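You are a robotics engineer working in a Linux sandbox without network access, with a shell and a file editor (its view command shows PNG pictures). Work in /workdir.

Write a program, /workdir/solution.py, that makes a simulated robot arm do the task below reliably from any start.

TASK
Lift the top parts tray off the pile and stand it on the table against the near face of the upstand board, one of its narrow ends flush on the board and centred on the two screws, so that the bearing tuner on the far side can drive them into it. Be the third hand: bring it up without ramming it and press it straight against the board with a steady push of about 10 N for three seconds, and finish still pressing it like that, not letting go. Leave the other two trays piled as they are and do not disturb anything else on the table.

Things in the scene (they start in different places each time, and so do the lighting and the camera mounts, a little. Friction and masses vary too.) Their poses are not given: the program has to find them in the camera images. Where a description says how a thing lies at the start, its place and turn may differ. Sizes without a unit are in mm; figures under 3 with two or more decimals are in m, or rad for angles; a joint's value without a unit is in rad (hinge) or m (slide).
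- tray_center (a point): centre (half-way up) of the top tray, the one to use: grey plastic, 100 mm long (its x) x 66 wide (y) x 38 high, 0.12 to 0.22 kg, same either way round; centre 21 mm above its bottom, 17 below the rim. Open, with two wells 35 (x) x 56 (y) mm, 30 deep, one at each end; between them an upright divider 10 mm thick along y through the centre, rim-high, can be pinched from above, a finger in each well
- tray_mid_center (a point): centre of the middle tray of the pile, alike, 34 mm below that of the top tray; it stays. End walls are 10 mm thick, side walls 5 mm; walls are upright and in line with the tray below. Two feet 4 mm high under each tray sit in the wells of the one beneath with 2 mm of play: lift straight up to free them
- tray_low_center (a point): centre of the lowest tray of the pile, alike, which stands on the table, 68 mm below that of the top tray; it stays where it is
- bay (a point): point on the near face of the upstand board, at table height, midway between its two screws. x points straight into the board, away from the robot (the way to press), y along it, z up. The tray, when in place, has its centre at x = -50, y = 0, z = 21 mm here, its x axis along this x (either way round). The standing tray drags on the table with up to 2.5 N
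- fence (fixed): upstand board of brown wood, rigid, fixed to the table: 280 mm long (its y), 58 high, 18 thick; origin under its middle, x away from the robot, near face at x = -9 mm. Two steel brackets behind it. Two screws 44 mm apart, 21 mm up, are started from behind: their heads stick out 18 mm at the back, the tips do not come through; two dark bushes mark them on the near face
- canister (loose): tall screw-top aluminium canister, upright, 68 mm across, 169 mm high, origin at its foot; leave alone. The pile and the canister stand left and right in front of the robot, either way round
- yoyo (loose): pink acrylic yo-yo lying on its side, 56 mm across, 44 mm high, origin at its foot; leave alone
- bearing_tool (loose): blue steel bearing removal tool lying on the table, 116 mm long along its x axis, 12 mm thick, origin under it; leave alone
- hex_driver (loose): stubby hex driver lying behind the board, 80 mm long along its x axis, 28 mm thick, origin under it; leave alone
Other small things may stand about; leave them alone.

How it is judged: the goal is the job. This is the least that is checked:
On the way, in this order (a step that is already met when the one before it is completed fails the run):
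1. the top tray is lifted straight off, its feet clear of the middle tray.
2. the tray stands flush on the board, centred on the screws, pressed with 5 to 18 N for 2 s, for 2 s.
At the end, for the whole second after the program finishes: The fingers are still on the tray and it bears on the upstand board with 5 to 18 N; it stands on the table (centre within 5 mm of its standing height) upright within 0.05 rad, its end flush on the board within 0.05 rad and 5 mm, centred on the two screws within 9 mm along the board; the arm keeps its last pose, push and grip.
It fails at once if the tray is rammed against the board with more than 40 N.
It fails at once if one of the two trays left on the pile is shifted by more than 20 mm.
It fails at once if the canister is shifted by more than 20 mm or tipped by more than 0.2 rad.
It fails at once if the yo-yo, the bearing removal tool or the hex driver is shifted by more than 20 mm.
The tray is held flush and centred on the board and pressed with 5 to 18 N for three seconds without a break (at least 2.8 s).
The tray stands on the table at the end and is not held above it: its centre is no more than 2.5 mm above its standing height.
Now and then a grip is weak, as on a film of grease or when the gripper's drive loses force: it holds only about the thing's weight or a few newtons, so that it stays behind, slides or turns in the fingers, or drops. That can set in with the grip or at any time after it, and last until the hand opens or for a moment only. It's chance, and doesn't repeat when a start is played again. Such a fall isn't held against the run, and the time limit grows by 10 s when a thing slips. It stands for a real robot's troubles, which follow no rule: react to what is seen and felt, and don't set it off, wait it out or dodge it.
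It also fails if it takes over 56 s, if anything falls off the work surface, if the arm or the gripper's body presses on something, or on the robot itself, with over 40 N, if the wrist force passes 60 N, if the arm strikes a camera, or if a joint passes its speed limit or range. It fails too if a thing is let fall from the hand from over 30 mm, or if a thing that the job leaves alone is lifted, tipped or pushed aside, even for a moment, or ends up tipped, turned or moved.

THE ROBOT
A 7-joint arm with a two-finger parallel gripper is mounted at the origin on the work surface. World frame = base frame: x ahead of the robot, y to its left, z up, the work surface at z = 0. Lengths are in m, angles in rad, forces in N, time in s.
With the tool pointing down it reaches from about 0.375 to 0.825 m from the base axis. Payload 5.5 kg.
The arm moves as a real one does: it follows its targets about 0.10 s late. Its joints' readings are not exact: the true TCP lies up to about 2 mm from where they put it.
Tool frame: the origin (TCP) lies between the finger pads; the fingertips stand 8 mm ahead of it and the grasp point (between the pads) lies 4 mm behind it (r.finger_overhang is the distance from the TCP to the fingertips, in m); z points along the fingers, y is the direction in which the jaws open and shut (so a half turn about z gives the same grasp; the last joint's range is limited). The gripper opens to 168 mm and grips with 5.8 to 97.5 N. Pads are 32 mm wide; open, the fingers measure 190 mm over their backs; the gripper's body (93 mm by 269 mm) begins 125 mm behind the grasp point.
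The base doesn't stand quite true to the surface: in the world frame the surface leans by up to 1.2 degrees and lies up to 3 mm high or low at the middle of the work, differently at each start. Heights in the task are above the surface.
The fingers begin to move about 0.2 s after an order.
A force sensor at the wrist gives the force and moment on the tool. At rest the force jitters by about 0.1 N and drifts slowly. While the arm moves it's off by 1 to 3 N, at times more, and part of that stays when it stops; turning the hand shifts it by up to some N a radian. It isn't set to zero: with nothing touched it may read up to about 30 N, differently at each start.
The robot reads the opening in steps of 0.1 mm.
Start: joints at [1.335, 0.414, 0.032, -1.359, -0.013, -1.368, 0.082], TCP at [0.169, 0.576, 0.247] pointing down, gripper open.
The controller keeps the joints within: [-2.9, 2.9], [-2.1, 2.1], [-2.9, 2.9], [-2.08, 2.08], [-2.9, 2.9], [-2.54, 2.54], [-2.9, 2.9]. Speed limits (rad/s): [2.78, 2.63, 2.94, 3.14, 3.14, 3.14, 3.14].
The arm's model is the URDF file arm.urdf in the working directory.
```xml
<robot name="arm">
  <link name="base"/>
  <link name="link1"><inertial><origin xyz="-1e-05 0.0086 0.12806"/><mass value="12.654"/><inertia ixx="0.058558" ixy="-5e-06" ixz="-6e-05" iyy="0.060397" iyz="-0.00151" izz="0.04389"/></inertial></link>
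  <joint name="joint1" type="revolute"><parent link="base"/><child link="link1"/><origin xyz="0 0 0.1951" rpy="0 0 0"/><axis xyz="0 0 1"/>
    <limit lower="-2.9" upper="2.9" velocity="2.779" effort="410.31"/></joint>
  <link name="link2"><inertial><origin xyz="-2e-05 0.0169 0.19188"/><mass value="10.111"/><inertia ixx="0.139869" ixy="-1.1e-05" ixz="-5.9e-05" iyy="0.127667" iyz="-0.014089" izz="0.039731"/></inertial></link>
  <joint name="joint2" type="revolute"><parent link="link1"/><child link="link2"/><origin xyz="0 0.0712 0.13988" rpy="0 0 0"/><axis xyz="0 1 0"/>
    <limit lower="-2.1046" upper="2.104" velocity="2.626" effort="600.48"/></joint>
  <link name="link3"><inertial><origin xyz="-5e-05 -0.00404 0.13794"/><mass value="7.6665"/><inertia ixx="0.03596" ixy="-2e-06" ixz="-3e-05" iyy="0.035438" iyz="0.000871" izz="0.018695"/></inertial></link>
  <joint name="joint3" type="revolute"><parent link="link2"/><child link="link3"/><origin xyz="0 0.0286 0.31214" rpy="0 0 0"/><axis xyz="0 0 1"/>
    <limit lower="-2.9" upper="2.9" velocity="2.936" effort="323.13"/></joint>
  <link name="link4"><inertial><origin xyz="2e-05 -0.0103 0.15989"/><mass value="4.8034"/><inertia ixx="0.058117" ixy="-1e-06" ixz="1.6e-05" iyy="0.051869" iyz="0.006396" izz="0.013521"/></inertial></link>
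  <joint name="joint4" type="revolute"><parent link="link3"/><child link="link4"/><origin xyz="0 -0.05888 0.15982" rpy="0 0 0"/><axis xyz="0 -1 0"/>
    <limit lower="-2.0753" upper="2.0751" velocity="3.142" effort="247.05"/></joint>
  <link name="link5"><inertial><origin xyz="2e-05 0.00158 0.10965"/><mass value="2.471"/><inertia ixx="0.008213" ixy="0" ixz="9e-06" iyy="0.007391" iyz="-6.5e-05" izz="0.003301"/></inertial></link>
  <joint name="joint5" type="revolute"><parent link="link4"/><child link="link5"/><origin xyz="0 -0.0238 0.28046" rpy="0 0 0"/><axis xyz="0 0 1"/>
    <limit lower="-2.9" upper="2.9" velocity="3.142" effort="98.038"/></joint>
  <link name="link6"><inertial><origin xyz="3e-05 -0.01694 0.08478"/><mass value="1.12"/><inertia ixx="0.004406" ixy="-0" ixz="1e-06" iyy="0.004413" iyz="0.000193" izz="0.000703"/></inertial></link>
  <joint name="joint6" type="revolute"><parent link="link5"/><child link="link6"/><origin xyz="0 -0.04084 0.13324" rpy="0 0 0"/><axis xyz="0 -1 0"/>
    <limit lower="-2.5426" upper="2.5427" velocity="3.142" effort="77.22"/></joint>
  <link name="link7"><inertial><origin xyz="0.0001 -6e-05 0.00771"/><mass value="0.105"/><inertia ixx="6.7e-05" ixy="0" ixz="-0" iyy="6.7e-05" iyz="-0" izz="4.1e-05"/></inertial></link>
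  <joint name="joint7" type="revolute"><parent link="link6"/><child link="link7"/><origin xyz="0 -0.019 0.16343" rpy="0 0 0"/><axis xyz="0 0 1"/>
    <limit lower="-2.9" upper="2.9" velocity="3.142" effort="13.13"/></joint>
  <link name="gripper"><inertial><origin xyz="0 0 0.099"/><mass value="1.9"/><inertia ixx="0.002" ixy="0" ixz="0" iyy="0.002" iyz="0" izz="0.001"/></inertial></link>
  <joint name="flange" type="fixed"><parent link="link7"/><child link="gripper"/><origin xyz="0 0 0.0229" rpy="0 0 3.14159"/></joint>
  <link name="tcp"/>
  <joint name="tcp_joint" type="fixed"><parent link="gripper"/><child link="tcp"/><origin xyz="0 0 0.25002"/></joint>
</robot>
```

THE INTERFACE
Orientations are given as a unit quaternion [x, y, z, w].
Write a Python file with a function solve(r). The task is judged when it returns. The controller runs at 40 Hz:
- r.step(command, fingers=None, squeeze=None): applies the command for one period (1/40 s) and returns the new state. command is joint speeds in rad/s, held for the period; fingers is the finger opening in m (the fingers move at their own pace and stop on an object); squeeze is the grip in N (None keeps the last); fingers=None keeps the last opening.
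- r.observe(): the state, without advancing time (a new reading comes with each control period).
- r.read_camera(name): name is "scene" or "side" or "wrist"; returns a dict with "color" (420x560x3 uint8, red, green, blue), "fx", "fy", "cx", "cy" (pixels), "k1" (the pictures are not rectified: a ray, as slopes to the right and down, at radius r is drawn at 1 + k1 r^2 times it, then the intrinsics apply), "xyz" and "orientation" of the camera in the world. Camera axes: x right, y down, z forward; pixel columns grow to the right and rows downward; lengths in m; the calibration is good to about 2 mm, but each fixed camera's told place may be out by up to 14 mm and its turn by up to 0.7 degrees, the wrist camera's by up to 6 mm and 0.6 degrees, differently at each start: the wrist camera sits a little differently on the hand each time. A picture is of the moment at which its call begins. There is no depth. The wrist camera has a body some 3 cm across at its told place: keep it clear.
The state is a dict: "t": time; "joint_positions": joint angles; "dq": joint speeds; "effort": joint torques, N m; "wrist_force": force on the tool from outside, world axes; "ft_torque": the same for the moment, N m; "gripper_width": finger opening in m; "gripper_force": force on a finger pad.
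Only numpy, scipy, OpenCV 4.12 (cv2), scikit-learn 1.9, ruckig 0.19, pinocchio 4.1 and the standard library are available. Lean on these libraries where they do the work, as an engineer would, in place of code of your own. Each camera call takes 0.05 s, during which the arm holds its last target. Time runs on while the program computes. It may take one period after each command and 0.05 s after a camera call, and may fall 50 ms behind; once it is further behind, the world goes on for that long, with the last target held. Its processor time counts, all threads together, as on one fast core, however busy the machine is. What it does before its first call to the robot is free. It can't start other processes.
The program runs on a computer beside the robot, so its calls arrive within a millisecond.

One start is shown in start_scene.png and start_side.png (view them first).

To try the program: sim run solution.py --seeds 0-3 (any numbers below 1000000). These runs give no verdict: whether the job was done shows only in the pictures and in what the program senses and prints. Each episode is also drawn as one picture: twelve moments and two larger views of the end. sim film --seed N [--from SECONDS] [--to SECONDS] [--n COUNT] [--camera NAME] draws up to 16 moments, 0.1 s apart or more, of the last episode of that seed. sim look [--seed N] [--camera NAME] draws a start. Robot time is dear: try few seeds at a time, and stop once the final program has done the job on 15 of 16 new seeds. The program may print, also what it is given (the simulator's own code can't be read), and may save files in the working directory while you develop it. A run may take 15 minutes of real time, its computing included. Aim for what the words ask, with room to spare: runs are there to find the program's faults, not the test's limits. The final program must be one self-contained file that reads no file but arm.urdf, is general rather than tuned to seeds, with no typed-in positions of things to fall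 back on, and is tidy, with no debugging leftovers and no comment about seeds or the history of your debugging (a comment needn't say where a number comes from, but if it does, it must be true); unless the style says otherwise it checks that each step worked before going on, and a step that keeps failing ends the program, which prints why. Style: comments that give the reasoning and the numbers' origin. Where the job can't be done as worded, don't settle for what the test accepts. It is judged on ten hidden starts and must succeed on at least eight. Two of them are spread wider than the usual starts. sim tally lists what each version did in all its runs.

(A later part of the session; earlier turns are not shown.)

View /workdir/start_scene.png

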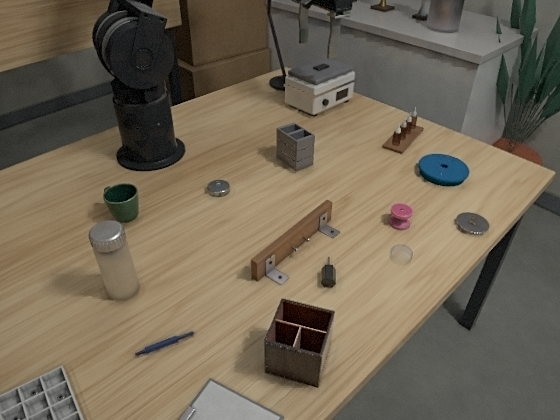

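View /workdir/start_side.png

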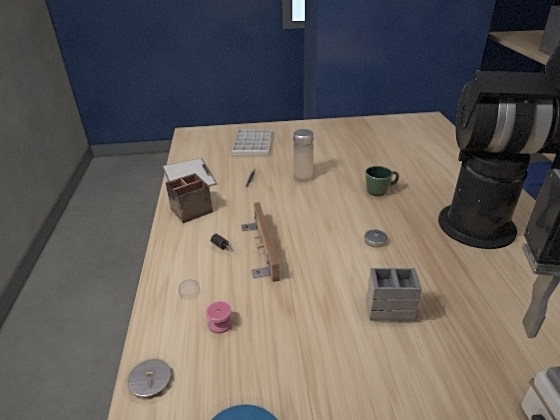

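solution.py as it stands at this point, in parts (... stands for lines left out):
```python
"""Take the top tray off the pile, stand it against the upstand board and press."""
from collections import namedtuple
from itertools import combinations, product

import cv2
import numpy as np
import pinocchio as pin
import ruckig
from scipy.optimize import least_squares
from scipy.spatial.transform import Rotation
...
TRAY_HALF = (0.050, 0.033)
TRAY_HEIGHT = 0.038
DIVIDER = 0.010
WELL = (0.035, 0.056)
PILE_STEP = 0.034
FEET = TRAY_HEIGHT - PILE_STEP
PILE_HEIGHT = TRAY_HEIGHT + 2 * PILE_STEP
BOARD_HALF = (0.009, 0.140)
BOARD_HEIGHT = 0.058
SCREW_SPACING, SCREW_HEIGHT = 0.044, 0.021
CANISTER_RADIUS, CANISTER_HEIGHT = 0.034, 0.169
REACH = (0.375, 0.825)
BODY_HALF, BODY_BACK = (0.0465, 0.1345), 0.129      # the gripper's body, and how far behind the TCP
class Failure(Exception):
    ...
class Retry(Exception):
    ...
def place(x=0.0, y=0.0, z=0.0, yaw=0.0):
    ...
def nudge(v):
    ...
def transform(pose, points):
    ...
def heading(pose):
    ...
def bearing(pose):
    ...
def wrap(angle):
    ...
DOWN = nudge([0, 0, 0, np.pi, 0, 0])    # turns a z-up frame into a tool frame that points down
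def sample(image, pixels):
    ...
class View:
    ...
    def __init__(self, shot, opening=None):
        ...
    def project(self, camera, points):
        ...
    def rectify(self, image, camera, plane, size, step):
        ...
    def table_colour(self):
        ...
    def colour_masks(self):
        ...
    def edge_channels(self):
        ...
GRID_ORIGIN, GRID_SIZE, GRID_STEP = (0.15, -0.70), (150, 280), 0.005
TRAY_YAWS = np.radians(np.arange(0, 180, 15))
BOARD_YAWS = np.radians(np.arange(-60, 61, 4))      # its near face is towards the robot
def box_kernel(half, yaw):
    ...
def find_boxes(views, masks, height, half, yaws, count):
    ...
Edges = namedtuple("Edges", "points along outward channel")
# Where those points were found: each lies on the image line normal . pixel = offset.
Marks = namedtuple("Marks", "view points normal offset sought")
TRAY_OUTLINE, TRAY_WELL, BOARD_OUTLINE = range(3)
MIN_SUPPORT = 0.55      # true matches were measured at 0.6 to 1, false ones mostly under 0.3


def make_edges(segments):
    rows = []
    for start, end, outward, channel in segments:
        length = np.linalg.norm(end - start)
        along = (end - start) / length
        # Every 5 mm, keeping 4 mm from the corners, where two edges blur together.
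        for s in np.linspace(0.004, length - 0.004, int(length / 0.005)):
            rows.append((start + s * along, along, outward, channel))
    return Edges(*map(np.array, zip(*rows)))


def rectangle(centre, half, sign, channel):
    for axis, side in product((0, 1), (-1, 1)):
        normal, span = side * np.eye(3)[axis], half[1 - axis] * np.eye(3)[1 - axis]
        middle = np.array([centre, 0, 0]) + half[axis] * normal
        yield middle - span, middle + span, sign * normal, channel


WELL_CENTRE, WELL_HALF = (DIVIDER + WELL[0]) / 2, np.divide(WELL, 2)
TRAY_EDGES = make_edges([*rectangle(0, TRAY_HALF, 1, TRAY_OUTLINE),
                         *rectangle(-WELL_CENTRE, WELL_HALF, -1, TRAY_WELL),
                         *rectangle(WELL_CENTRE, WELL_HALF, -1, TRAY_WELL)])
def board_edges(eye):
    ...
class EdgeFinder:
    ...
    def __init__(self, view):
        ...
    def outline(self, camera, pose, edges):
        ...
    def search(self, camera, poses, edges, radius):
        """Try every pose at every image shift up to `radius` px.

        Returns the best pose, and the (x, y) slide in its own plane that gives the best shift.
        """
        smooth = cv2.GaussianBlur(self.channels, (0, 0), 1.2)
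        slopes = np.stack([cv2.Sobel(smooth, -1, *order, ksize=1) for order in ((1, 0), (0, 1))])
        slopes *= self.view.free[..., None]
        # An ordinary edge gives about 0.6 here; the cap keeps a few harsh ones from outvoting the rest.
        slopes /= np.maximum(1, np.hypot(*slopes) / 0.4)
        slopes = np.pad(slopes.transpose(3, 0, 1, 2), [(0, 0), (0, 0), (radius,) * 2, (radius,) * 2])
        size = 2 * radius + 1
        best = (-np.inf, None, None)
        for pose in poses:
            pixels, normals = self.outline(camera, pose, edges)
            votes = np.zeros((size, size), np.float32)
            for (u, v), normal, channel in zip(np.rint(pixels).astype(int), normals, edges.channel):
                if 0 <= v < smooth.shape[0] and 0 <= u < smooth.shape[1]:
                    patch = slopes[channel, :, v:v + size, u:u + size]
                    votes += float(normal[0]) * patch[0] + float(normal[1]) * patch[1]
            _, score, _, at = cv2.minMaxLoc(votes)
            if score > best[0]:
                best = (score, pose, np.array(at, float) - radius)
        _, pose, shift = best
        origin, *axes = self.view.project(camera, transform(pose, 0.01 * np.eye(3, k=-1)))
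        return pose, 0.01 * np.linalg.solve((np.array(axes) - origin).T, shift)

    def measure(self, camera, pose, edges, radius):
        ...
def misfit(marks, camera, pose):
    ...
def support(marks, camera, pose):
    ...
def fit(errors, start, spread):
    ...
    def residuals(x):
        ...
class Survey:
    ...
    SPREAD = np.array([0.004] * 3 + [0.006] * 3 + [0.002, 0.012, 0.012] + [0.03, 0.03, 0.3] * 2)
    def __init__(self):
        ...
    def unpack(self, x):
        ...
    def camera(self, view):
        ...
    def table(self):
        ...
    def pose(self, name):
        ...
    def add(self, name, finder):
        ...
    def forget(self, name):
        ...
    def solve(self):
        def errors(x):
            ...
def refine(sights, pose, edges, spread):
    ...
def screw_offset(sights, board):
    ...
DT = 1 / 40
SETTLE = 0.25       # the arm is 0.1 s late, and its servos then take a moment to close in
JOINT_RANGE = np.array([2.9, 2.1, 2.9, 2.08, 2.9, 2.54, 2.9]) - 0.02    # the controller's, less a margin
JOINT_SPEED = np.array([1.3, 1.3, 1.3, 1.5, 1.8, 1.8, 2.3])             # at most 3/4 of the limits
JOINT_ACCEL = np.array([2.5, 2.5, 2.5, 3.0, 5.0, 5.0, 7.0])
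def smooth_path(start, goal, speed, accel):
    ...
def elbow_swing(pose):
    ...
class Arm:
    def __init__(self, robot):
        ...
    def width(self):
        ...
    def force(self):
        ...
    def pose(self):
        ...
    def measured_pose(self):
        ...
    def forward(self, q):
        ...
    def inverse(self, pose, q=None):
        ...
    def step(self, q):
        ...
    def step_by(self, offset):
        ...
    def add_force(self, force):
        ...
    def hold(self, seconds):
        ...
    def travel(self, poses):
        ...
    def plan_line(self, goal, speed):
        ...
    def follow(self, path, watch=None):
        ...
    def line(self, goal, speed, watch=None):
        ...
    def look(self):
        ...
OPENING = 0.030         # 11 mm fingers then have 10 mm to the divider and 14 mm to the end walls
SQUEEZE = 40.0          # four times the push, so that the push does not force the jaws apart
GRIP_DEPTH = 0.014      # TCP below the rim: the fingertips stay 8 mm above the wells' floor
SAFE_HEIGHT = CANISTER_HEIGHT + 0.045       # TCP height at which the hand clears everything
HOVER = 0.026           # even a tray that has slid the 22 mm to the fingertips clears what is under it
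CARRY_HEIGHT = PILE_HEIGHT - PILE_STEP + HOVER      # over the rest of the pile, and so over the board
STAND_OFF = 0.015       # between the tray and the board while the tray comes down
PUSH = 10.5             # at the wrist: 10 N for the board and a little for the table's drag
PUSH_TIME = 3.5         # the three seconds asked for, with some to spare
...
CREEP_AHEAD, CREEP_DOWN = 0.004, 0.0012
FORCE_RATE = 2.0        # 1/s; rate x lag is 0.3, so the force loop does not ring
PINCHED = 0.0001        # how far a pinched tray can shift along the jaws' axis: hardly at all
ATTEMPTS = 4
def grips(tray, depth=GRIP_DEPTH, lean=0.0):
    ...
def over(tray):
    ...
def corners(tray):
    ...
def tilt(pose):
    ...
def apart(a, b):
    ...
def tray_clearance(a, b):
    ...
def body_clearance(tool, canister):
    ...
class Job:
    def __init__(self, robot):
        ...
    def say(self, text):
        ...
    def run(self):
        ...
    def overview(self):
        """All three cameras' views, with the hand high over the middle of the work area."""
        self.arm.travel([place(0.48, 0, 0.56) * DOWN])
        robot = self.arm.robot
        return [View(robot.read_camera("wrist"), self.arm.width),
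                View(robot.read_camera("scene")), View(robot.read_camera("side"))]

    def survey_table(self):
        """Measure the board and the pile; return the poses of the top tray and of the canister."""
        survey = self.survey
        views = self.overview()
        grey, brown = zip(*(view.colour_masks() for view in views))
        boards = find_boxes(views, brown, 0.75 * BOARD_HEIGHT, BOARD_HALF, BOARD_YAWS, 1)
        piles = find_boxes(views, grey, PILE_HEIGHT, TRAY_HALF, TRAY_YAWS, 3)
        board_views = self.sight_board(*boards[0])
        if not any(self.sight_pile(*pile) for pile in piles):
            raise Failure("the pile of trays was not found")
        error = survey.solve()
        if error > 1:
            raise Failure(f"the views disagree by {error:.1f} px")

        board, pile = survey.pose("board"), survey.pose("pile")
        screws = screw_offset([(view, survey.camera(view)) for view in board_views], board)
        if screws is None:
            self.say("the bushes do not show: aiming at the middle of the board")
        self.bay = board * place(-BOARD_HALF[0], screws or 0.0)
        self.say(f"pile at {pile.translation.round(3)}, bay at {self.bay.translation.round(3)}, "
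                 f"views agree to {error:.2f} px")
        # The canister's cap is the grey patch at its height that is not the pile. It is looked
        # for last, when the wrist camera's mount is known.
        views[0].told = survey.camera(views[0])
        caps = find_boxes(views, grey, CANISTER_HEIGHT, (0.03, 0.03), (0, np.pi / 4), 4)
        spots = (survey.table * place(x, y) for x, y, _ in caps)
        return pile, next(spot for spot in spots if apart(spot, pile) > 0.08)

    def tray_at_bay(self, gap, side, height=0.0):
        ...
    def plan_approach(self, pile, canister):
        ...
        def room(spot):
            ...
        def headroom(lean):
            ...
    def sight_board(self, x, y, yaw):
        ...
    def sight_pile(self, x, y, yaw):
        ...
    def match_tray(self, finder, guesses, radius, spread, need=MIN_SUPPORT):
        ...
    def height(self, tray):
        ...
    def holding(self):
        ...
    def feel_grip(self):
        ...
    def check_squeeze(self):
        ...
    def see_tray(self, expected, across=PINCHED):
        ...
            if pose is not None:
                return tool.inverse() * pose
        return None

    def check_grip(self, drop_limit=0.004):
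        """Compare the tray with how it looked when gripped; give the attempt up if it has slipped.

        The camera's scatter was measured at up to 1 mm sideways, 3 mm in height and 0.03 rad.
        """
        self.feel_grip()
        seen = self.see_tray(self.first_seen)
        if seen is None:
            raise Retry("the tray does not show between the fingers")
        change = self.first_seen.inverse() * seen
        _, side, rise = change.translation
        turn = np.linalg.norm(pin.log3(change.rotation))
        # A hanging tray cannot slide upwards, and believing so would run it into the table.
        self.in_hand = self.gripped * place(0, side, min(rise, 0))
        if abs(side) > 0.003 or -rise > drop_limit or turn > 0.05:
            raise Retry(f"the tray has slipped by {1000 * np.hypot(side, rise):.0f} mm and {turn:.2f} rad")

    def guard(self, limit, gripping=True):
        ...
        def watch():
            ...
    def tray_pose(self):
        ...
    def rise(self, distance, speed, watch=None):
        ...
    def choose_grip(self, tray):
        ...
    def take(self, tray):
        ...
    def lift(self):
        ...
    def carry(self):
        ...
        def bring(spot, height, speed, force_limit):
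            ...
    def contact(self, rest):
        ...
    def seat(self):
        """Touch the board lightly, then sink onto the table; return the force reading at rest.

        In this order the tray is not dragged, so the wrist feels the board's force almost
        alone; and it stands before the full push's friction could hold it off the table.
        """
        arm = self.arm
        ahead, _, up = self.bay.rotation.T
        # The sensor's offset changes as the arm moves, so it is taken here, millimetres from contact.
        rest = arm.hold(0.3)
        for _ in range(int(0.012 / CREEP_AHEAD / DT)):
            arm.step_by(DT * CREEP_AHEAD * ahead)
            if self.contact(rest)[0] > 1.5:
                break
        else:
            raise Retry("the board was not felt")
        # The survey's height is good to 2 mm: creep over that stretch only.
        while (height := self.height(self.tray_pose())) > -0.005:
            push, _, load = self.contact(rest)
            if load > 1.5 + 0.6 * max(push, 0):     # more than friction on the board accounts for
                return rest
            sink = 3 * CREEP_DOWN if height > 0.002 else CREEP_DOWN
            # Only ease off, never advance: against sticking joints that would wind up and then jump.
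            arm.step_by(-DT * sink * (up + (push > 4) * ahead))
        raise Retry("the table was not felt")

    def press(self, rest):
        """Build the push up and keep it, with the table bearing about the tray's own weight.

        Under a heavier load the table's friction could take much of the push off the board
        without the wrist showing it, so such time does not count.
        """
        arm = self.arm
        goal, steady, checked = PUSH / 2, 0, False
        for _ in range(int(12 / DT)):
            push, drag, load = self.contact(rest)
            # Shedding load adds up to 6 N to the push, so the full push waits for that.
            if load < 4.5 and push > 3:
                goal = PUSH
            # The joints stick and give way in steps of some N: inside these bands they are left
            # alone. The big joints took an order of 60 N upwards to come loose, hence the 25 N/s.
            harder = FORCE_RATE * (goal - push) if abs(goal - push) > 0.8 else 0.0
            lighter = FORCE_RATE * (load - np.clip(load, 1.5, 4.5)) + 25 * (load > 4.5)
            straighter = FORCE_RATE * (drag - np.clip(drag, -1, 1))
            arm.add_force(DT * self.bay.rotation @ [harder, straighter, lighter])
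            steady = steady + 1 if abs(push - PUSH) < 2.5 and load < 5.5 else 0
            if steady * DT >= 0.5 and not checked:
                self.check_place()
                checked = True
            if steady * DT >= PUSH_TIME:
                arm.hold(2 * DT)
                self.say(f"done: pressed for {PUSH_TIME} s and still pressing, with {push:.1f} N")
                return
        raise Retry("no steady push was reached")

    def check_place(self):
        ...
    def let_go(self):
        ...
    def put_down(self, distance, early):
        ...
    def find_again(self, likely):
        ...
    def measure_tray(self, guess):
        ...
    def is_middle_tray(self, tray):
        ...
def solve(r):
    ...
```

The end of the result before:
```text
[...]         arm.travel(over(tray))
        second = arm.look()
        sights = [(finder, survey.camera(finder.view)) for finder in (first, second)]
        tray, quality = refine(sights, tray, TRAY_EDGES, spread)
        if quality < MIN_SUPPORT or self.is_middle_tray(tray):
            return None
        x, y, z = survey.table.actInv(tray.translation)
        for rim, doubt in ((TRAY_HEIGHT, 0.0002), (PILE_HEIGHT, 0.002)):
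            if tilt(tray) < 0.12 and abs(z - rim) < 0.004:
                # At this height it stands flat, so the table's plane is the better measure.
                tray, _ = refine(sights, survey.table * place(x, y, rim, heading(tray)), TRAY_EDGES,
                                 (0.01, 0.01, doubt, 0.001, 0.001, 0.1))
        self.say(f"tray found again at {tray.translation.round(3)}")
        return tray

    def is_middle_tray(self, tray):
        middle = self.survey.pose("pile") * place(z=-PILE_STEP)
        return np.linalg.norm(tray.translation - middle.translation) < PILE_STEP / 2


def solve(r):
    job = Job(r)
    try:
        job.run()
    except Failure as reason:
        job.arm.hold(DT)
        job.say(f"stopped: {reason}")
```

```bash
cd /workdir; python3 - <<'E'
s=open('solution.py').read()
def rep(a,b):
    global s
    assert s.count(a)==1,(s.count(a),a); s=s.replace(a,b)
rep('''"""Take the top tray off the pile, stand it against the upstand board and press."""''','''"""Take the top tray off the pile, stand it against the upstand board and press it there.

1. Colour in all three cameras gives the rough places of the board, the pile and the canister.
2. Edges in four close wrist views give the board, the pile, the table's plane and the wrist
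   camera's mount together.
3. The way in is checked for room. If the pile or the canister leaves none, nothing is touched.
4. The tray is pinched by its divider, lifted, carried, and brought to the board and the table
   by touch; the push is then held under force control.
The grip is watched by the fingers' opening and by the wrist camera. A tray that has slipped
or fallen is stood down, found again and taken anew.
"""''')
rep("The survey's height is good to 2 mm: creep over that stretch only.","The surveyed height is good to about 2 mm, so the slowest creep starts there.")
rep("was measured at up to 1 mm sideways, 3 mm in height and 0.03 rad.","was measured at up to about 1 mm sideways, 3 mm in height and 0.03 rad.")
rep("An ordinary edge gives about 0.6 here","A sharp step of 1 gives about 0.6 here")
rep("The big joints took an order of 60 N upwards to come loose, hence the 25 N/s.","The big joints come loose only after some 60 N is asked for, hence the 25 N/s.")
rep('''        spots = (survey.table * place(x, y) for x, y, _ in caps)
        return pile, next(spot for spot in spots if apart(spot, pile) > 0.08)
''','''        for x, y, _ in caps:
            canister = survey.table * place(x, y)
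            if apart(canister, pile) > 0.08:
                return pile, canister
        raise Failure("the canister was not found")
''')
rep('''        self.arm.travel([place(0.48, 0, 0.56) * DOWN])
''','''        # From here the wrist camera takes in x from about 0.3 to 0.8 m and y within 0.5 m.
        self.arm.travel([place(0.48, 0, 0.56) * DOWN])
''')
rep("def rectangle(centre, half, sign, channel):\n",'def rectangle(centre, half, sign, channel):\n    """Segments of a rectangle in the rim\'s plane; `sign` is 1 for an outline and -1 for a hole."""\n')
rep("def make_edges(segments):\n",'def make_edges(segments):\n    """Edges from (start, end, outward, channel) segments."""\n')
open('solution.py','w').write(s)
E
sed -n 330,820p solution.py
```

```bash
cd /workdir; for c in "18 (0.9,0.75)" "19 (5.2,0.3)" "20 (11.5,0.6)"; do set -- $c; (cat solution.py dev/rec.py; if [ $1 = 20 ]; then sed 's/0.0115 if/0.02 if/' dev/slip.py; else cat dev/slip.py; fi; echo "WHEN=[$2]") > dev/run_$1.py; sim run dev/run_$1.py --seeds $1; done
```

```text

    The mount may be 6 mm out, more than the 2 mm of play in the pile. Views with the hand
    turned and tilted different ways tell that error apart from the things' own places.
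    """

    # Mount shift and turn, table height and lean: about 0.6 of the task's limits.
    # Then x, y and yaw of the pile and of the board, about the coarse search's result.
    SPREAD = np.array([0.004] * 3 + [0.006] * 3 + [0.002, 0.012, 0.012] + [0.03, 0.03, 0.3] * 2)

    def __init__(self):
        self.x = np.zeros(len(self.SPREAD))
        self.guess = {}
        self.sightings = []

    def unpack(self, x):
        middle = place(np.mean(REACH))
        table = middle * nudge([0, 0, x[6], x[7], x[8], 0]) * middle.inverse()
        offsets = {"pile": x[9:12], "board": x[12:15]}
        return nudge(x[:6]), table, {name: table * guess * place(*offsets[name][:2], 0, offsets[name][2])
                                     for name, guess in self.guess.items()}

    def camera(self, view):
        return view.told * self.unpack(self.x)[0]

    @property
    def table(self):
        return self.unpack(self.x)[1]

    def pose(self, name):
        return self.unpack(self.x)[2][name]

    def add(self, name, finder):
        """Match a thing in one more view; keep the view only if the match is good."""
        camera, pose = self.camera(finder.view), self.pose(name)
        if name == "pile":      # the turns span the coarse search's step
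            edges, turns = TRAY_EDGES, np.radians(np.arange(-18, 19, 3))
        else:
            edges = board_edges(pose.actInv(camera.translation))
            turns = np.radians(np.arange(-5, 6))
        pose, slide = finder.search(camera, [pose * place(yaw=a) for a in turns], edges, 30)
        pose, quality = refine([(finder, camera)], pose * place(*slide), edges,
                               (0.01, 0.01, 0.01, 0.02, 0.02, 0.1))
        # In shadow one of the board's two long edges may not show at all.
        if quality < (MIN_SUPPORT if name == "pile" else 0.4):
            return False
        self.sightings.append((name, finder.measure(camera, pose, edges, 2)))
        return True

    def forget(self, name):
        self.sightings = [sighting for sighting in self.sightings if sighting[0] != name]
        self.x[:] = 0

    def solve(self):
        def errors(x):
            mount, _, poses = self.unpack(x)
            return np.concatenate([misfit(marks, marks.view.told * mount, poses[name])
                                   for name, marks in self.sightings])

        # Plain least squares first: the start is too far off for the robust loss.
        rough = least_squares(lambda x: np.r_[errors(x * self.SPREAD) / 1.5, x],
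                              self.x / self.SPREAD, method="lm", ftol=1e-3).x
        self.x = fit(errors, rough * self.SPREAD, self.SPREAD)
        return np.median(np.abs(errors(self.x)))


def refine(sights, pose, edges, spread):
    """Fit one thing's pose to its edges in the (finder, camera) pairs; return (pose, support)."""
    x = np.zeros(6)
    for radius in (4, 2):
        found = [(finder.measure(camera, pose * nudge(x), edges, radius), camera)
                 for finder, camera in sights]
        x = fit(lambda v: np.concatenate([misfit(*pair, pose * nudge(v)) for pair in found]),
                x, np.array(spread))
    pose = pose * nudge(x)
    return pose, min(support(*pair, pose) for pair in found)


def screw_offset(sights, board):
    """How far along the board the middle of the two dark bushes lies, or None if they do not show."""
    step, span = 0.0005, 0.1
    # A strip of the near face 8 mm high at the screws' height, its x along the board.
    strip = (board * place(-BOARD_HALF[0], -span, SCREW_HEIGHT - 0.004, np.pi / 2)
             * nudge([0, 0, 0, np.pi / 2, 0, 0]))
    size = (int(2 * span / step) + 1, 17)
    light = np.mean([np.log(view.rectify(view.rgb[..., 0], camera, strip, size, step).mean(0) + 4)
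                     for view, camera in sights], axis=0)[None]
    dark = (cv2.blur(light, (61, 1)) - cv2.GaussianBlur(light, (0, 0), 5))[0]
    gap = round(SCREW_SPACING / step)
    both = np.minimum(dark[gap:], dark[:-gap])
    best = both.argmax()
    if both[best] < 0.04:
        return None
    near = slice(max(best - 6, 0), best + 7)
    best = near.start + (dark[gap:] + dark[:-gap])[near].argmax()
    return (best + gap / 2) * step - span


# ---------------------------------------------------------------- the arm

DT = 1 / 40
SETTLE = 0.25       # the arm is 0.1 s late, and its servos then take a moment to close in
JOINT_RANGE = np.array([2.9, 2.1, 2.9, 2.08, 2.9, 2.54, 2.9]) - 0.02    # the controller's, less a margin
JOINT_SPEED = np.array([1.3, 1.3, 1.3, 1.5, 1.8, 1.8, 2.3])             # at most 3/4 of the limits
JOINT_ACCEL = np.array([2.5, 2.5, 2.5, 3.0, 5.0, 5.0, 7.0])


def smooth_path(start, goal, speed, accel):
    """Jerk-limited straight path between two vectors, one point per control period."""
    request, path = ruckig.InputParameter(len(start)), ruckig.Trajectory(len(start))
    request.current_position, request.target_position = list(start), list(goal)
    request.max_velocity, request.max_acceleration = list(speed), list(accel)
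    request.max_jerk = [8 * a for a in accel]
    request.synchronization = ruckig.Synchronization.Phase
    ruckig.Ruckig(len(start)).calculate(request, path)
    times = np.arange(DT, path.duration + DT, DT)
    return [np.array(path.at_time(min(t, path.duration))[0]) for t in times]


def elbow_swing(pose):
    """The angle to give the spare joint 3 for a tool pose.

    With joint 3 at zero the elbow's limit keeps the wrist 0.46 m from the shoulder. By the
    URDF, each -0.3 rad brings it some 30 mm closer; this eases in a little ahead of need.
    """
    wrist = pose.act(np.array([0, 0, -0.436]))      # joint 6 and joint 2's height, from the URDF
    closeness = np.clip((0.49 - np.linalg.norm(wrist - [0, 0, 0.335])) / 0.13, 0, 1)
    return -1.2 * closeness ** 2 * (3 - 2 * closeness)


class Arm:
    def __init__(self, robot):
        self.robot = robot
        self.model = pin.buildModelFromUrdf("arm.urdf")
        self.data = self.model.createData()
        self.frame = self.model.getFrameId("tcp")
        self.state = robot.observe()
        self.q = np.array(self.state["joint_positions"])    # the target, which the arm trails
        self.opening, self.squeeze = None, None

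    @property
    def width(self):
        return self.state["gripper_width"]

    @property
    def force(self):
        return np.array(self.state["wrist_force"])

    @property
    def pose(self):
        return self.forward(self.q)

    @property
    def measured_pose(self):
        return self.forward(np.array(self.state["joint_positions"]))

    def forward(self, q):
        pin.framesForwardKinematics(self.model, self.data, q)
        return self.data.oMf[self.frame].copy()

    def inverse(self, pose, q=None):
        """Joints for a tool pose, near `q`; None if it is out of reach."""
        swing = elbow_swing(pose)
        if q is None:
            q = [bearing(pose) - 0.8 * swing, 0.4, 0, -1.6, -0.5 * swing, -1.1,
                 wrap(bearing(pose) - heading(pose))]
        q = np.r_[q[:2], swing, q[3:]]
        for _ in range(30):
            now = self.forward(q)
            error = np.r_[pose.translation - now.translation,
                          pin.log3(pose.rotation @ now.rotation.T)]
            if np.abs(error).max() < 1e-6:
                return q if np.all(np.abs(q) < JOINT_RANGE) else None
            jacobian = pin.computeFrameJacobian(self.model, self.data, q, self.frame,
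                                                pin.LOCAL_WORLD_ALIGNED)
            move = np.insert(np.linalg.lstsq(np.delete(jacobian, 2, 1), error, 1e-3)[0], 2, 0)
            q = q + move * min(1, 0.3 / np.abs(move).max())
        return None

    def step(self, q):
        speed = np.clip((q - self.q) / DT, -1.1 * JOINT_SPEED, 1.1 * JOINT_SPEED)
        self.state = self.robot.step(speed, fingers=self.opening, squeeze=self.squeeze)
        self.q = self.q + speed * DT

    def step_by(self, offset):
        """Shift the tool by a small world vector in one period."""
        q = self.inverse(place(*offset) * self.pose, self.q)
        if q is None:
            raise Failure("the arm is at the end of its reach")
        self.step(q)

    def add_force(self, force):
        """Shift the joints' targets so that a blocked tool presses harder by `force` (N, world axes).

        A straight shift of the target would not do: the big joints are much stiffer than the
        wrist, and would turn a push ahead into a larger one downwards.
        """
        jacobian = pin.computeFrameJacobian(self.model, self.data, self.q, self.frame,
                                            pin.LOCAL_WORLD_ALIGNED)[:3]
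        # Joint 6 was measured to give 3.5 mrad under 4.7 N m: 17 times its rated torque per rad.
        # The other joints are taken to scale with their rated torques.
        self.step(self.q + jacobian.T @ force / (17 * self.model.effortLimit))

    def hold(self, seconds):
        """Stand still; return the mean wrist force of the latter half."""
        forces = []
        for _ in range(round(seconds / DT)):
            self.step(self.q)
            forces.append(self.force)
        return np.mean(forces[len(forces) // 2:], axis=0)

    def travel(self, poses):
        """Move in joint space, high over the table, to the nearest of `poses`; False if none is in reach."""
        options = [q for q in map(self.inverse, poses) if q is not None]
        if options:
            goal = min(options, key=lambda q: np.max(np.abs(q - self.q) / JOINT_SPEED))
            self.follow(smooth_path(self.q, goal, JOINT_SPEED, JOINT_ACCEL))
        return bool(options)

    def plan_line(self, goal, speed):
        """Joint path of a straight move, or None if it leaves the joints' range."""
        start = self.pose
        way, turn = goal.translation - start.translation, pin.log3(goal.rotation @ start.rotation.T)
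        # Share of the move per second; the hand turns at up to 1.3 rad/s.
        rate = 1 / max(np.linalg.norm(way) / speed, np.linalg.norm(turn) / 1.3, 0.05)
        accel = 3 * rate
        for _ in range(5):
            path = [self.q]
            for (s,) in smooth_path([0.0], [1.0], [rate], [accel]):
                path.append(self.inverse(pin.SE3(pin.exp3(s * turn) @ start.rotation,
                                                 start.translation + s * way), path[-1]))
                if path[-1] is None:
                    return None
            # Near the base the elbow's swing can ask too much of a joint: then go slower.
            excess = np.max(np.abs(np.diff(path, axis=0)) / DT / JOINT_SPEED)
            if excess <= 1:
                return path[1:]
            rate, accel = rate / (1.1 * excess), accel / (1.1 * excess) ** 2
        return None

    def follow(self, path, watch=None):
        """Run a planned move, calling `watch` each period; it raises Retry to break off."""
        if path is None:
            raise Failure("a move is out of reach")
        for q in path:
            self.step(q)
            if watch:
                watch()
        self.hold(SETTLE)

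    def line(self, goal, speed, watch=None):
        self.follow(self.plan_line(goal, speed), watch)

    def look(self):
        return EdgeFinder(View(self.robot.read_camera("wrist"), self.width))


# ---------------------------------------------------------------- the job

OPENING = 0.030         # 11 mm fingers then have 10 mm to the divider and 14 mm to the end walls
SQUEEZE = 40.0          # four times the push, so that the push does not force the jaws apart
GRIP_DEPTH = 0.014      # TCP below the rim: the fingertips stay 8 mm above the wells' floor
SAFE_HEIGHT = CANISTER_HEIGHT + 0.045       # TCP height at which the hand clears everything
HOVER = 0.026           # even a tray that has slid the 22 mm to the fingertips clears what is under it
CARRY_HEIGHT = PILE_HEIGHT - PILE_STEP + HOVER      # over the rest of the pile, and so over the board
STAND_OFF = 0.015       # between the tray and the board while the tray comes down
PUSH = 10.5             # at the wrist: 10 N for the board and a little for the table's drag
PUSH_TIME = 3.5         # the three seconds asked for, with some to spare
# Speeds (m/s) for feeling for a contact. The arm is soft towards the board, about 6 N/mm,
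# but so stiff towards the table that even this speed was measured to overshoot by up to 17 N.
CREEP_AHEAD, CREEP_DOWN = 0.004, 0.0012
FORCE_RATE = 2.0        # 1/s; rate x lag is 0.3, so the force loop does not ring
PINCHED = 0.0001        # how far a pinched tray can shift along the jaws' axis: hardly at all
ATTEMPTS = 4


def grips(tray, depth=GRIP_DEPTH, lean=0.0):
    """The two tool poses, half a turn apart, that pinch a tray's divider.

    `lean` turns the hand about the jaws' axis; the grip is then shallower, as the
    fingertips' corners reach deeper.
    """
    pinch = tray * nudge([0, 0, 0.01 * abs(lean) - depth, lean, 0, 0])
    return [pinch * place(yaw=yaw) * DOWN for yaw in (np.pi / 2, -np.pi / 2)]


def over(tray):
    """Tool poses from which the camera, 69 mm ahead of the fingers, sees the whole rim."""
    x, y, z = tray.translation
    level = place(x, y, max(z + 0.10, SAFE_HEIGHT), heading(tray))
    return [pose * place(-0.05) for pose in grips(level, 0)]


def corners(tray):
    return transform(tray, np.array(list(product(*[(-h, h) for h in TRAY_HALF], (-TRAY_HEIGHT, 0)))))


def tilt(pose):
    return np.arccos(np.clip(pose.rotation[2, 2], -1, 1))


def apart(a, b):
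    """Horizontal distance between two poses."""
    return np.linalg.norm((a.translation - b.translation)[:2])


def tray_clearance(a, b):
    """The widest gap, along any of their sides, between two trays' outlines; negative if they overlap."""
    gaps = []
    for one, other in ((a, b), (b, a)):
        points = transform(one.inverse(), corners(other))[:, :2]
        gaps += [*(points.min(axis=0) - TRAY_HALF), *(-points.max(axis=0) - TRAY_HALF)]
    return max(gaps)


def body_clearance(tool, canister):
    """Distance from the lowest 60 mm of the gripper's body to the canister."""
    box = np.meshgrid(*[np.linspace(-half, half, 28) for half in BODY_HALF],
                      -BODY_BACK - np.linspace(0, 0.06, 7))
    x, y, z = transform(canister.inverse() * tool, np.stack(box, -1).reshape(-1, 3)).T
    return np.hypot(np.maximum(np.hypot(x, y) - CANISTER_RADIUS, 0),
                    np.maximum(z - CANISTER_HEIGHT, 0)).min()


class Job:
    def __init__(self, robot):
        self.arm = Arm(robot)
        self.survey = Survey()
        self.bay = None         # on the board's near face, at table height, between the screws
        # The tray's pose in the tool frame: now, when gripped, and as the camera saw it then.
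        self.in_hand = self.gripped = self.first_seen = None
        self.taken_level = True
        # From plan_approach: the tray's (gap, side) to the bay as it comes down and just
        # before it touches, and the hand's lean.
        self.way_down = self.way_in = None
        self.lean = 0.0

    def say(self, text):
        print(f"{self.arm.state['t']:5.1f} s  {text}")

    def run(self):
        self.arm.opening = OPENING
        tray, canister = self.survey_table()
        self.plan_approach(tray, canister)
        for attempt in range(1, ATTEMPTS + 1):
            try:
                self.take(tray)
                self.lift()
                self.carry()
                self.press(self.seat())
                return
            except Retry as trouble:
                self.say(trouble)
                likely = self.let_go()
                if attempt < ATTEMPTS:
                    tray = self.find_again(likely)
        raise Failure(f"{ATTEMPTS} attempts failed")

    # ---- finding things

    def overview(self):
        """All three cameras' views, with the hand high over the middle of the work area."""
        # From here the wrist camera takes in x from about 0.3 to 0.8 m and y within 0.5 m.
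        self.arm.travel([place(0.48, 0, 0.56) * DOWN])
        robot = self.arm.robot
        return [View(robot.read_camera("wrist"), self.arm.width),
                View(robot.read_camera("scene")), View(robot.read_camera("side"))]

    def survey_table(self):
        """Measure the board and the pile; return the poses of the top tray and of the canister."""
        survey = self.survey
        views = self.overview()
        grey, brown = zip(*(view.colour_masks() for view in views))
        boards = find_boxes(views, brown, 0.75 * BOARD_HEIGHT, BOARD_HALF, BOARD_YAWS, 1)
        piles = find_boxes(views, grey, PILE_HEIGHT, TRAY_HALF, TRAY_YAWS, 3)
        board_views = self.sight_board(*boards[0])
        if not any(self.sight_pile(*pile) for pile in piles):
            raise Failure("the pile of trays was not found")
        error = survey.solve()
        if error > 1:
            raise Failure(f"the views disagree by {error:.1f} px")

        board, pile = survey.pose("board"), survey.pose("pile")
        screws = screw_offset([(view, survey.camera(view)) for view in board_views], board)
        if screws is None:
            self.say("the bushes do not show: aiming at the middle of the board")
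        self.bay = board * place(-BOARD_HALF[0], screws or 0.0)
        self.say(f"pile at {pile.translation.round(3)}, bay at {self.bay.translation.round(3)}, "
                 f"views agree to {error:.2f} px")
        # The canister's cap is the grey patch at its height that is not the pile. It is looked
        # for last, when the wrist camera's mount is known.
        views[0].told = survey.camera(views[0])
        caps = find_boxes(views, grey, CANISTER_HEIGHT, (0.03, 0.03), (0, np.pi / 4), 4)
        for x, y, _ in caps:
            canister = survey.table * place(x, y)
            if apart(canister, pile) > 0.08:
                return pile, canister
        raise Failure("the canister was not found")

    def tray_at_bay(self, gap, side, height=0.0):
        return self.bay * place(-TRAY_HALF[0] - gap, side, TRAY_HEIGHT + height)

    def plan_approach(self, pile, canister):
        """Choose a way in that clears the pile and the canister, before anything is touched."""
        def room(spot):
            return tray_clearance(self.tray_at_bay(*spot), pile)

        # 3 mm covers the lower trays' play. Up to 4 mm off centre, both screws still
        # meet the tray's end 7 mm or more from its edge.
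        away = -np.sign(self.bay.actInv(pile.translation)[1])
        ways_in = [(gap, away * side) for side in (0, 0.002, 0.004) for gap in (0.004, 0.002)]
        self.way_in = next((spot for spot in ways_in if room(spot) >= 0.003), None)
        if self.way_in is None:
            raise Failure(f"the pile leaves {1000 * room((0, 0)):.0f} mm of room for the tray at the "
                          "screws: the job cannot be done without moving the other two trays")
        # The quick way down needs more room, which there is further along the board.
        ways_down = [(gap, self.way_in[1] + away * side)
                     for gap in (STAND_OFF, 0.008, 0.004) for side in np.arange(0, 0.1, 0.01)]
        self.way_down = next(
            (spot for spot in ways_down if room(spot) >= 0.012
             and min(map(room, np.linspace(spot, self.way_in, 20))) >= 0.003), self.way_in)

        # With the tray on the table the gripper's body is 16 mm lower than the canister's top.
        # Leaning by 0.35 rad, the most that the wells allow with ease, moves it 45 mm aside.
        def headroom(lean):
            return min(body_clearance(grips(self.tray_at_bay(*spot), lean=lean)[0], canister)
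                       for spot in (self.way_down, self.way_in))

        leans = (0.0, 0.2, -0.2, 0.35, -0.35)
        self.lean = next((lean for lean in leans if headroom(lean) >= 0.015), max(leans, key=headroom))
        if headroom(self.lean) < 0.004:
            raise Failure("the canister stands where the gripper's body would have to be")

    def sight_board(self, x, y, yaw):
        """Two views of the board's near face, with the hand half a turn apart."""
        self.survey.guess["board"] = board = place(x, y, 0, yaw)
        views = []
        for side in (1, -1):
            # From here the whole board is in the picture, beside the fingers.
            if self.arm.travel([board * place(-0.16, -0.05 * side, 0.28, side * np.pi / 2) * DOWN]):
                finder = self.arm.look()
                if self.survey.add("board", finder):
                    views.append(finder.view)
        if not views:
            raise Failure("the board was not found")
        return views

    def sight_pile(self, x, y, yaw):
        """Two views of a likely pile; False if it is something else.

        The slanted view tells the mount's error along the fingers from the table's height.
        """
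        arm, survey = self.arm, self.survey
        survey.guess["pile"] = place(x, y, PILE_HEIGHT, yaw)
        radial = np.arctan2(y, x)
        slant = place(x, y, PILE_HEIGHT, radial) * nudge([0, 0, 0, np.copysign(0.45, y), 0, 0])
        poses = [pose * place(-0.06, 0, -0.14) for pose in grips(slant * place(yaw=yaw - radial), 0)]
        if arm.travel(poses) and survey.add("pile", arm.look()):
            survey.solve()
        if arm.travel(over(survey.pose("pile"))) and survey.add("pile", arm.look()):
            return True
        survey.forget("pile")
        return False

    def match_tray(self, finder, guesses, radius, spread, need=MIN_SUPPORT):
        """The tray's pose in one view, starting from the best of `guesses`; None if it is not there."""
        camera = self.survey.camera(finder.view)
        pose, slide = finder.search(camera, guesses, TRAY_EDGES, radius)
        slide = np.clip(slide, -3 * np.array(spread[:2]), 3 * np.array(spread[:2]))
        pose, quality = refine([(finder, camera)], pose * place(*slide), TRAY_EDGES, spread)
        return pose if quality >= need else None

    def height(self, tray):
        """How far a tray's lowest corner is above the table."""
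        return transform(self.survey.table.inverse(), corners(tray))[:, 2].min()

    # ---- watching the grip

    def holding(self):
        return abs(self.arm.width - DIVIDER) < 0.003

    def feel_grip(self):
        if not self.holding():
            raise Retry(f"the grip is lost: the fingers are {1000 * self.arm.width:.1f} mm apart")

    def check_squeeze(self):
        """Do not set off with a grip that is felt to be weak."""
        force = self.arm.state["gripper_force"]
        if force < SQUEEZE / 2:
            raise Retry(f"the grip is weak: {force:.0f} N")

    def see_tray(self, expected, across=PINCHED):
```

```text
seed 18: ran (41.55 s, 0.25 s of it while the program computed)
  peaks (forces smoothed over 0.04 s; joint_speed as a share of its limit): {'wrist_N': 10.13, 'joint_speed': 0.73}
  printed:
      8.8 s  pile at [0.406 0.359 0.106], bay at [ 0.53  -0.044  0.001], views agree to 0.23 px
    EMULATE (0.9, 0.75) at 12.6
     11.8 s  tray gripped
     14.3 s  the tray has slipped by 7 mm and 0.01 rad
     21.5 s  tray found again at [0.406 0.36  0.106]
     24.6 s  tray gripped
     27.1 s  tray lifted
     37.0 s  tray -0.2 mm from the board and 0.3 mm off centre
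     40.1 s  done: pressed for 3.5 s and still pressing, with 9.9 N
    tag 737049
seed 18 drawn, picture: /workdir/pics/film_39_18.png
1 run
seed 19: ran (42.93 s, 0.23 s of it while the program computed)
  peaks (forces smoothed over 0.04 s; joint_speed as a share of its limit): {'wrist_N': 20.73, 'joint_speed': 0.73}
  printed:
      8.7 s  pile at [0.517 0.4   0.109], bay at [0.559 0.139 0.001], views agree to 0.21 px
    EMULATE (5.2, 0.3) at 16.9
     11.8 s  tray gripped
     14.3 s  tray lifted
     17.1 s  the tray has slipped by 17 mm and 0.31 rad
     20.6 s  tray found again at [0.497 0.152 0.038]
     24.0 s  tray gripped
     26.4 s  tray lifted
     38.4 s  tray -0.8 mm from the board and -0.0 mm off centre
     41.5 s  done: pressed for 3.5 s and still pressing, with 10.7 N
    tag 704477
seed 19 drawn, picture: /workdir/pics/film_40_19.png
1 run
seed 20: ran (46.98 s, 0.25 s of it while the program computed)
  peaks (forces smoothed over 0.04 s; joint_speed as a share of its limit): {'wrist_N': 11.31, 'joint_speed': 0.73}
  printed:
      9.2 s  pile at [0.363 0.325 0.101], bay at [ 0.648 -0.073  0.002], views agree to 0.22 px
    EMULATE (11.5, 0.6) at 23.6
     12.3 s  tray gripped
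     14.8 s  tray lifted
     23.7 s  the grip is lost: the fingers are 14.5 mm apart
     27.5 s  tray found again at [ 0.597 -0.073  0.04 ]
     30.9 s  tray gripped
     33.4 s  tray lifted
     42.4 s  tray 0.4 mm from the board and 0.3 mm off centre
     45.5 s  done: pressed for 3.5 s and still pressing, with 10.3 N
    tag 843185
seed 20 drawn, picture: /workdir/pics/film_41_20.png
1 run
```

```bash
cd /workdir; python3 - <<'E'
s=open('solution.py').read()
def rep(a,b):
    global s
    assert s.count(a)==1,(s.count(a),a); s=s.replace(a,b)
rep('''    wrist = pose.act(np.array([0, 0, -0.436]))      # joint 6 and joint 2's height, from the URDF
''','''    # In the URDF joint 6 lies 0.436 m behind the TCP, and joint 2 is 0.335 m up.
    wrist = pose.act(np.array([0, 0, -0.436]))
''')
rep('''f"the pile leaves {1000 * room((0, 0)):.0f} mm of room for the tray at the "
                          "screws: the job cannot be done without moving the other two trays")''','''f"the pile stands in the tray's place (clearance {1000 * room((0, 0)):.0f} mm): "
                          "the job cannot be done without moving the other two trays")''')
rep("    def unpack(self, x):\n",'    def unpack(self, x):\n        """The mount\'s correction, the table\'s frame and the things\' poses for the unknowns `x`."""\n')
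rep("    def solve(self):\n",'    def solve(self):\n        """Fit all the unknowns to all the views so far; return the median error in px."""\n')
rep("    if both[best] < 0.04:\n","    if both[best] < 0.04:       # each must darken the strip by 4 %\n")
open('solution.py','w').write(s)
exec(s)
class R:
    def observe(s): return {'joint_positions':np.zeros(7),'t':0}
for p in [(-.112,-.058,1.54),(-.112,-.083,1.54),(-.112,-.09,1.54),(-.145,0,1.57),(-.139,.02,1.57),(-.13,.08,.7),(-.16,.05,-.5),(-.3,.2,0)]:
    j=Job(R()); j.bay=place(.6,0,0,.1)
    try: j.plan_approach(j.bay*place(p[0],p[1],.106,p[2]),j.bay*place(-.2,.3)); print(p,np.round(j.way_in,3),np.round(j.way_down,3),j.lean)
    except Failure as e: print(p,e)
E
sim run solution.py --seeds 1000-1003;  sim run solution.py --seeds 1004-1007
```

```text
(-0.112, -0.058, 1.54) the pile stands in the tray's place (clearance -23 mm): the job cannot be done without moving the other two trays
(-0.112, -0.083, 1.54) [0.004 0.004] [0.015 0.014] 0.0
(-0.112, -0.09, 1.54) [0.004 0.   ] [0.015 0.01 ] 0.0
(-0.145, 0, 1.57) [ 0.004 -0.   ] [ 0.004 -0.   ] 0.0
(-0.139, 0.02, 1.57) [ 0.002 -0.   ] [ 0.002 -0.   ] 0.0
(-0.13, 0.08, 0.7) [ 0.004 -0.   ] [ 0.015 -0.   ] 0.0
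(-0.16, 0.05, -0.5) [ 0.004 -0.   ] [ 0.015 -0.03 ] 0.0
(-0.3, 0.2, 0) [ 0.004 -0.   ] [ 0.015 -0.   ] 0.0
seed 1000: ran (28.37 s, 0.27 s of it while the program computed)
  peaks (forces smoothed over 0.04 s; joint_speed as a share of its limit): {'wrist_N': 10.99, 'joint_speed': 0.73}
  printed:
      8.6 s  pile at [ 0.334 -0.279  0.106], bay at [ 0.535 -0.033 -0.001], views agree to 0.20 px
     11.7 s  tray gripped
     14.2 s  tray lifted
     24.0 s  tray 0.5 mm from the board and 0.4 mm off centre
     27.1 s  done: pressed for 3.5 s and still pressing, with 10.8 N
seed 1001: ran (29.28 s, 0.26 s of it while the program computed)
  peaks (forces smoothed over 0.04 s; joint_speed as a share of its limit): {'wrist_N': 12.14, 'joint_speed': 0.73}
  printed:
      8.6 s  pile at [ 0.368 -0.35   0.104], bay at [ 0.59   0.009 -0.002], views agree to 0.24 px
     11.7 s  tray gripped
     14.2 s  tray lifted
     24.9 s  tray 0.5 mm from the board and -0.2 mm off centre
     28.0 s  done: pressed for 3.5 s and still pressing, with 11.8 N
seed 1002: ran (27.07 s, 0.27 s of it while the program computed)
  peaks (forces smoothed over 0.04 s; joint_speed as a share of its limit): {'wrist_N': 9.92, 'joint_speed': 0.73}
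  printed:
      8.3 s  pile at [0.416 0.268 0.105], bay at [ 0.637  0.067 -0.001], views agree to 0.22 px
     11.4 s  tray gripped
     13.9 s  tray lifted
     22.7 s  tray -0.1 mm from the board and 0.4 mm off centre
     25.8 s  done: pressed for 3.5 s and still pressing, with 9.8 N
seed 1003: ran (32.12 s, 0.27 s of it while the program computed)
  peaks (forces smoothed over 0.04 s; joint_speed as a share of its limit): {'wrist_N': 13.18, 'joint_speed': 0.73}
  printed:
      8.5 s  pile at [ 0.411 -0.235  0.105], bay at [ 0.587 -0.08  -0.001], views agree to 0.24 px
     11.6 s  tray gripped
     14.1 s  tray lifted
     23.8 s  tray 1.3 mm from the board and -0.4 mm off centre
     30.8 s  done: pressed for 3.5 s and still pressing, with 9.6 N
seed 1000 drawn, picture: /workdir/pics/film_45_1000.png
seed 1001 drawn, picture: /workdir/pics/film_45_1001.png
seed 1002 drawn, picture: /workdir/pics/film_45_1002.png
seed 1003 drawn, picture: /workdir/pics/film_45_1003.png
4 run
seed 1004: ran (30.04 s, 0.27 s of it while the program computed)
  peaks (forces smoothed over 0.04 s; joint_speed as a share of its limit): {'wrist_N': 11.42, 'joint_speed': 0.73}
  printed:
      9.0 s  pile at [0.362 0.332 0.108], bay at [ 0.627 -0.028  0.   ], views agree to 0.20 px
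     12.1 s  tray gripped
     14.6 s  tray lifted
     25.6 s  tray -0.0 mm from the board and -0.1 mm off centre
     28.7 s  done: pressed for 3.5 s and still pressing, with 11.1 N
seed 1005: ran (32.85 s, 0.25 s of it while the program computed)
  peaks (forces smoothed over 0.04 s; joint_speed as a share of its limit): {'wrist_N': 14.05, 'joint_speed': 0.73}
  printed:
      8.9 s  pile at [0.46  0.392 0.11 ], bay at [ 0.54  -0.035 -0.002], views agree to 0.25 px
     12.0 s  tray gripped
     14.5 s  tray lifted
     28.4 s  tray 0.1 mm from the board and 0.2 mm off centre
     31.6 s  done: pressed for 3.5 s and still pressing, with 10.8 N
seed 1006: ran (29.11 s, 0.26 s of it while the program computed)
  peaks (forces smoothed over 0.04 s; joint_speed as a share of its limit): {'wrist_N': 12.08, 'joint_speed': 0.73}
  printed:
      8.8 s  pile at [ 0.392 -0.39   0.099], bay at [0.527 0.077 0.   ], views agree to 0.22 px
     12.0 s  tray gripped
     14.5 s  tray lifted
     24.7 s  tray -0.2 mm from the board and 0.2 mm off centre
     27.8 s  done: pressed for 3.5 s and still pressing, with 11.8 N
seed 1007: ran (29.34 s, 0.27 s of it while the program computed)
  peaks (forces smoothed over 0.04 s; joint_speed as a share of its limit): {'wrist_N': 11.54, 'joint_speed': 0.73}
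  printed:
      8.7 s  pile at [0.558 0.392 0.101], bay at [ 0.598 -0.055 -0.001], views agree to 0.21 px
     11.9 s  tray gripped
     14.4 s  tray lifted
     24.9 s  tray -0.0 mm from the board and -0.1 mm off centre
     28.0 s  done: pressed for 3.5 s and still pressing, with 11.1 N
seed 1004 drawn, picture: /workdir/pics/film_49_1004.png
seed 1005 drawn, picture: /workdir/pics/film_49_1005.png
seed 1006 drawn, picture: /workdir/pics/film_49_1006.png
seed 1007 drawn, picture: /workdir/pics/film_49_1007.png
4 run
```

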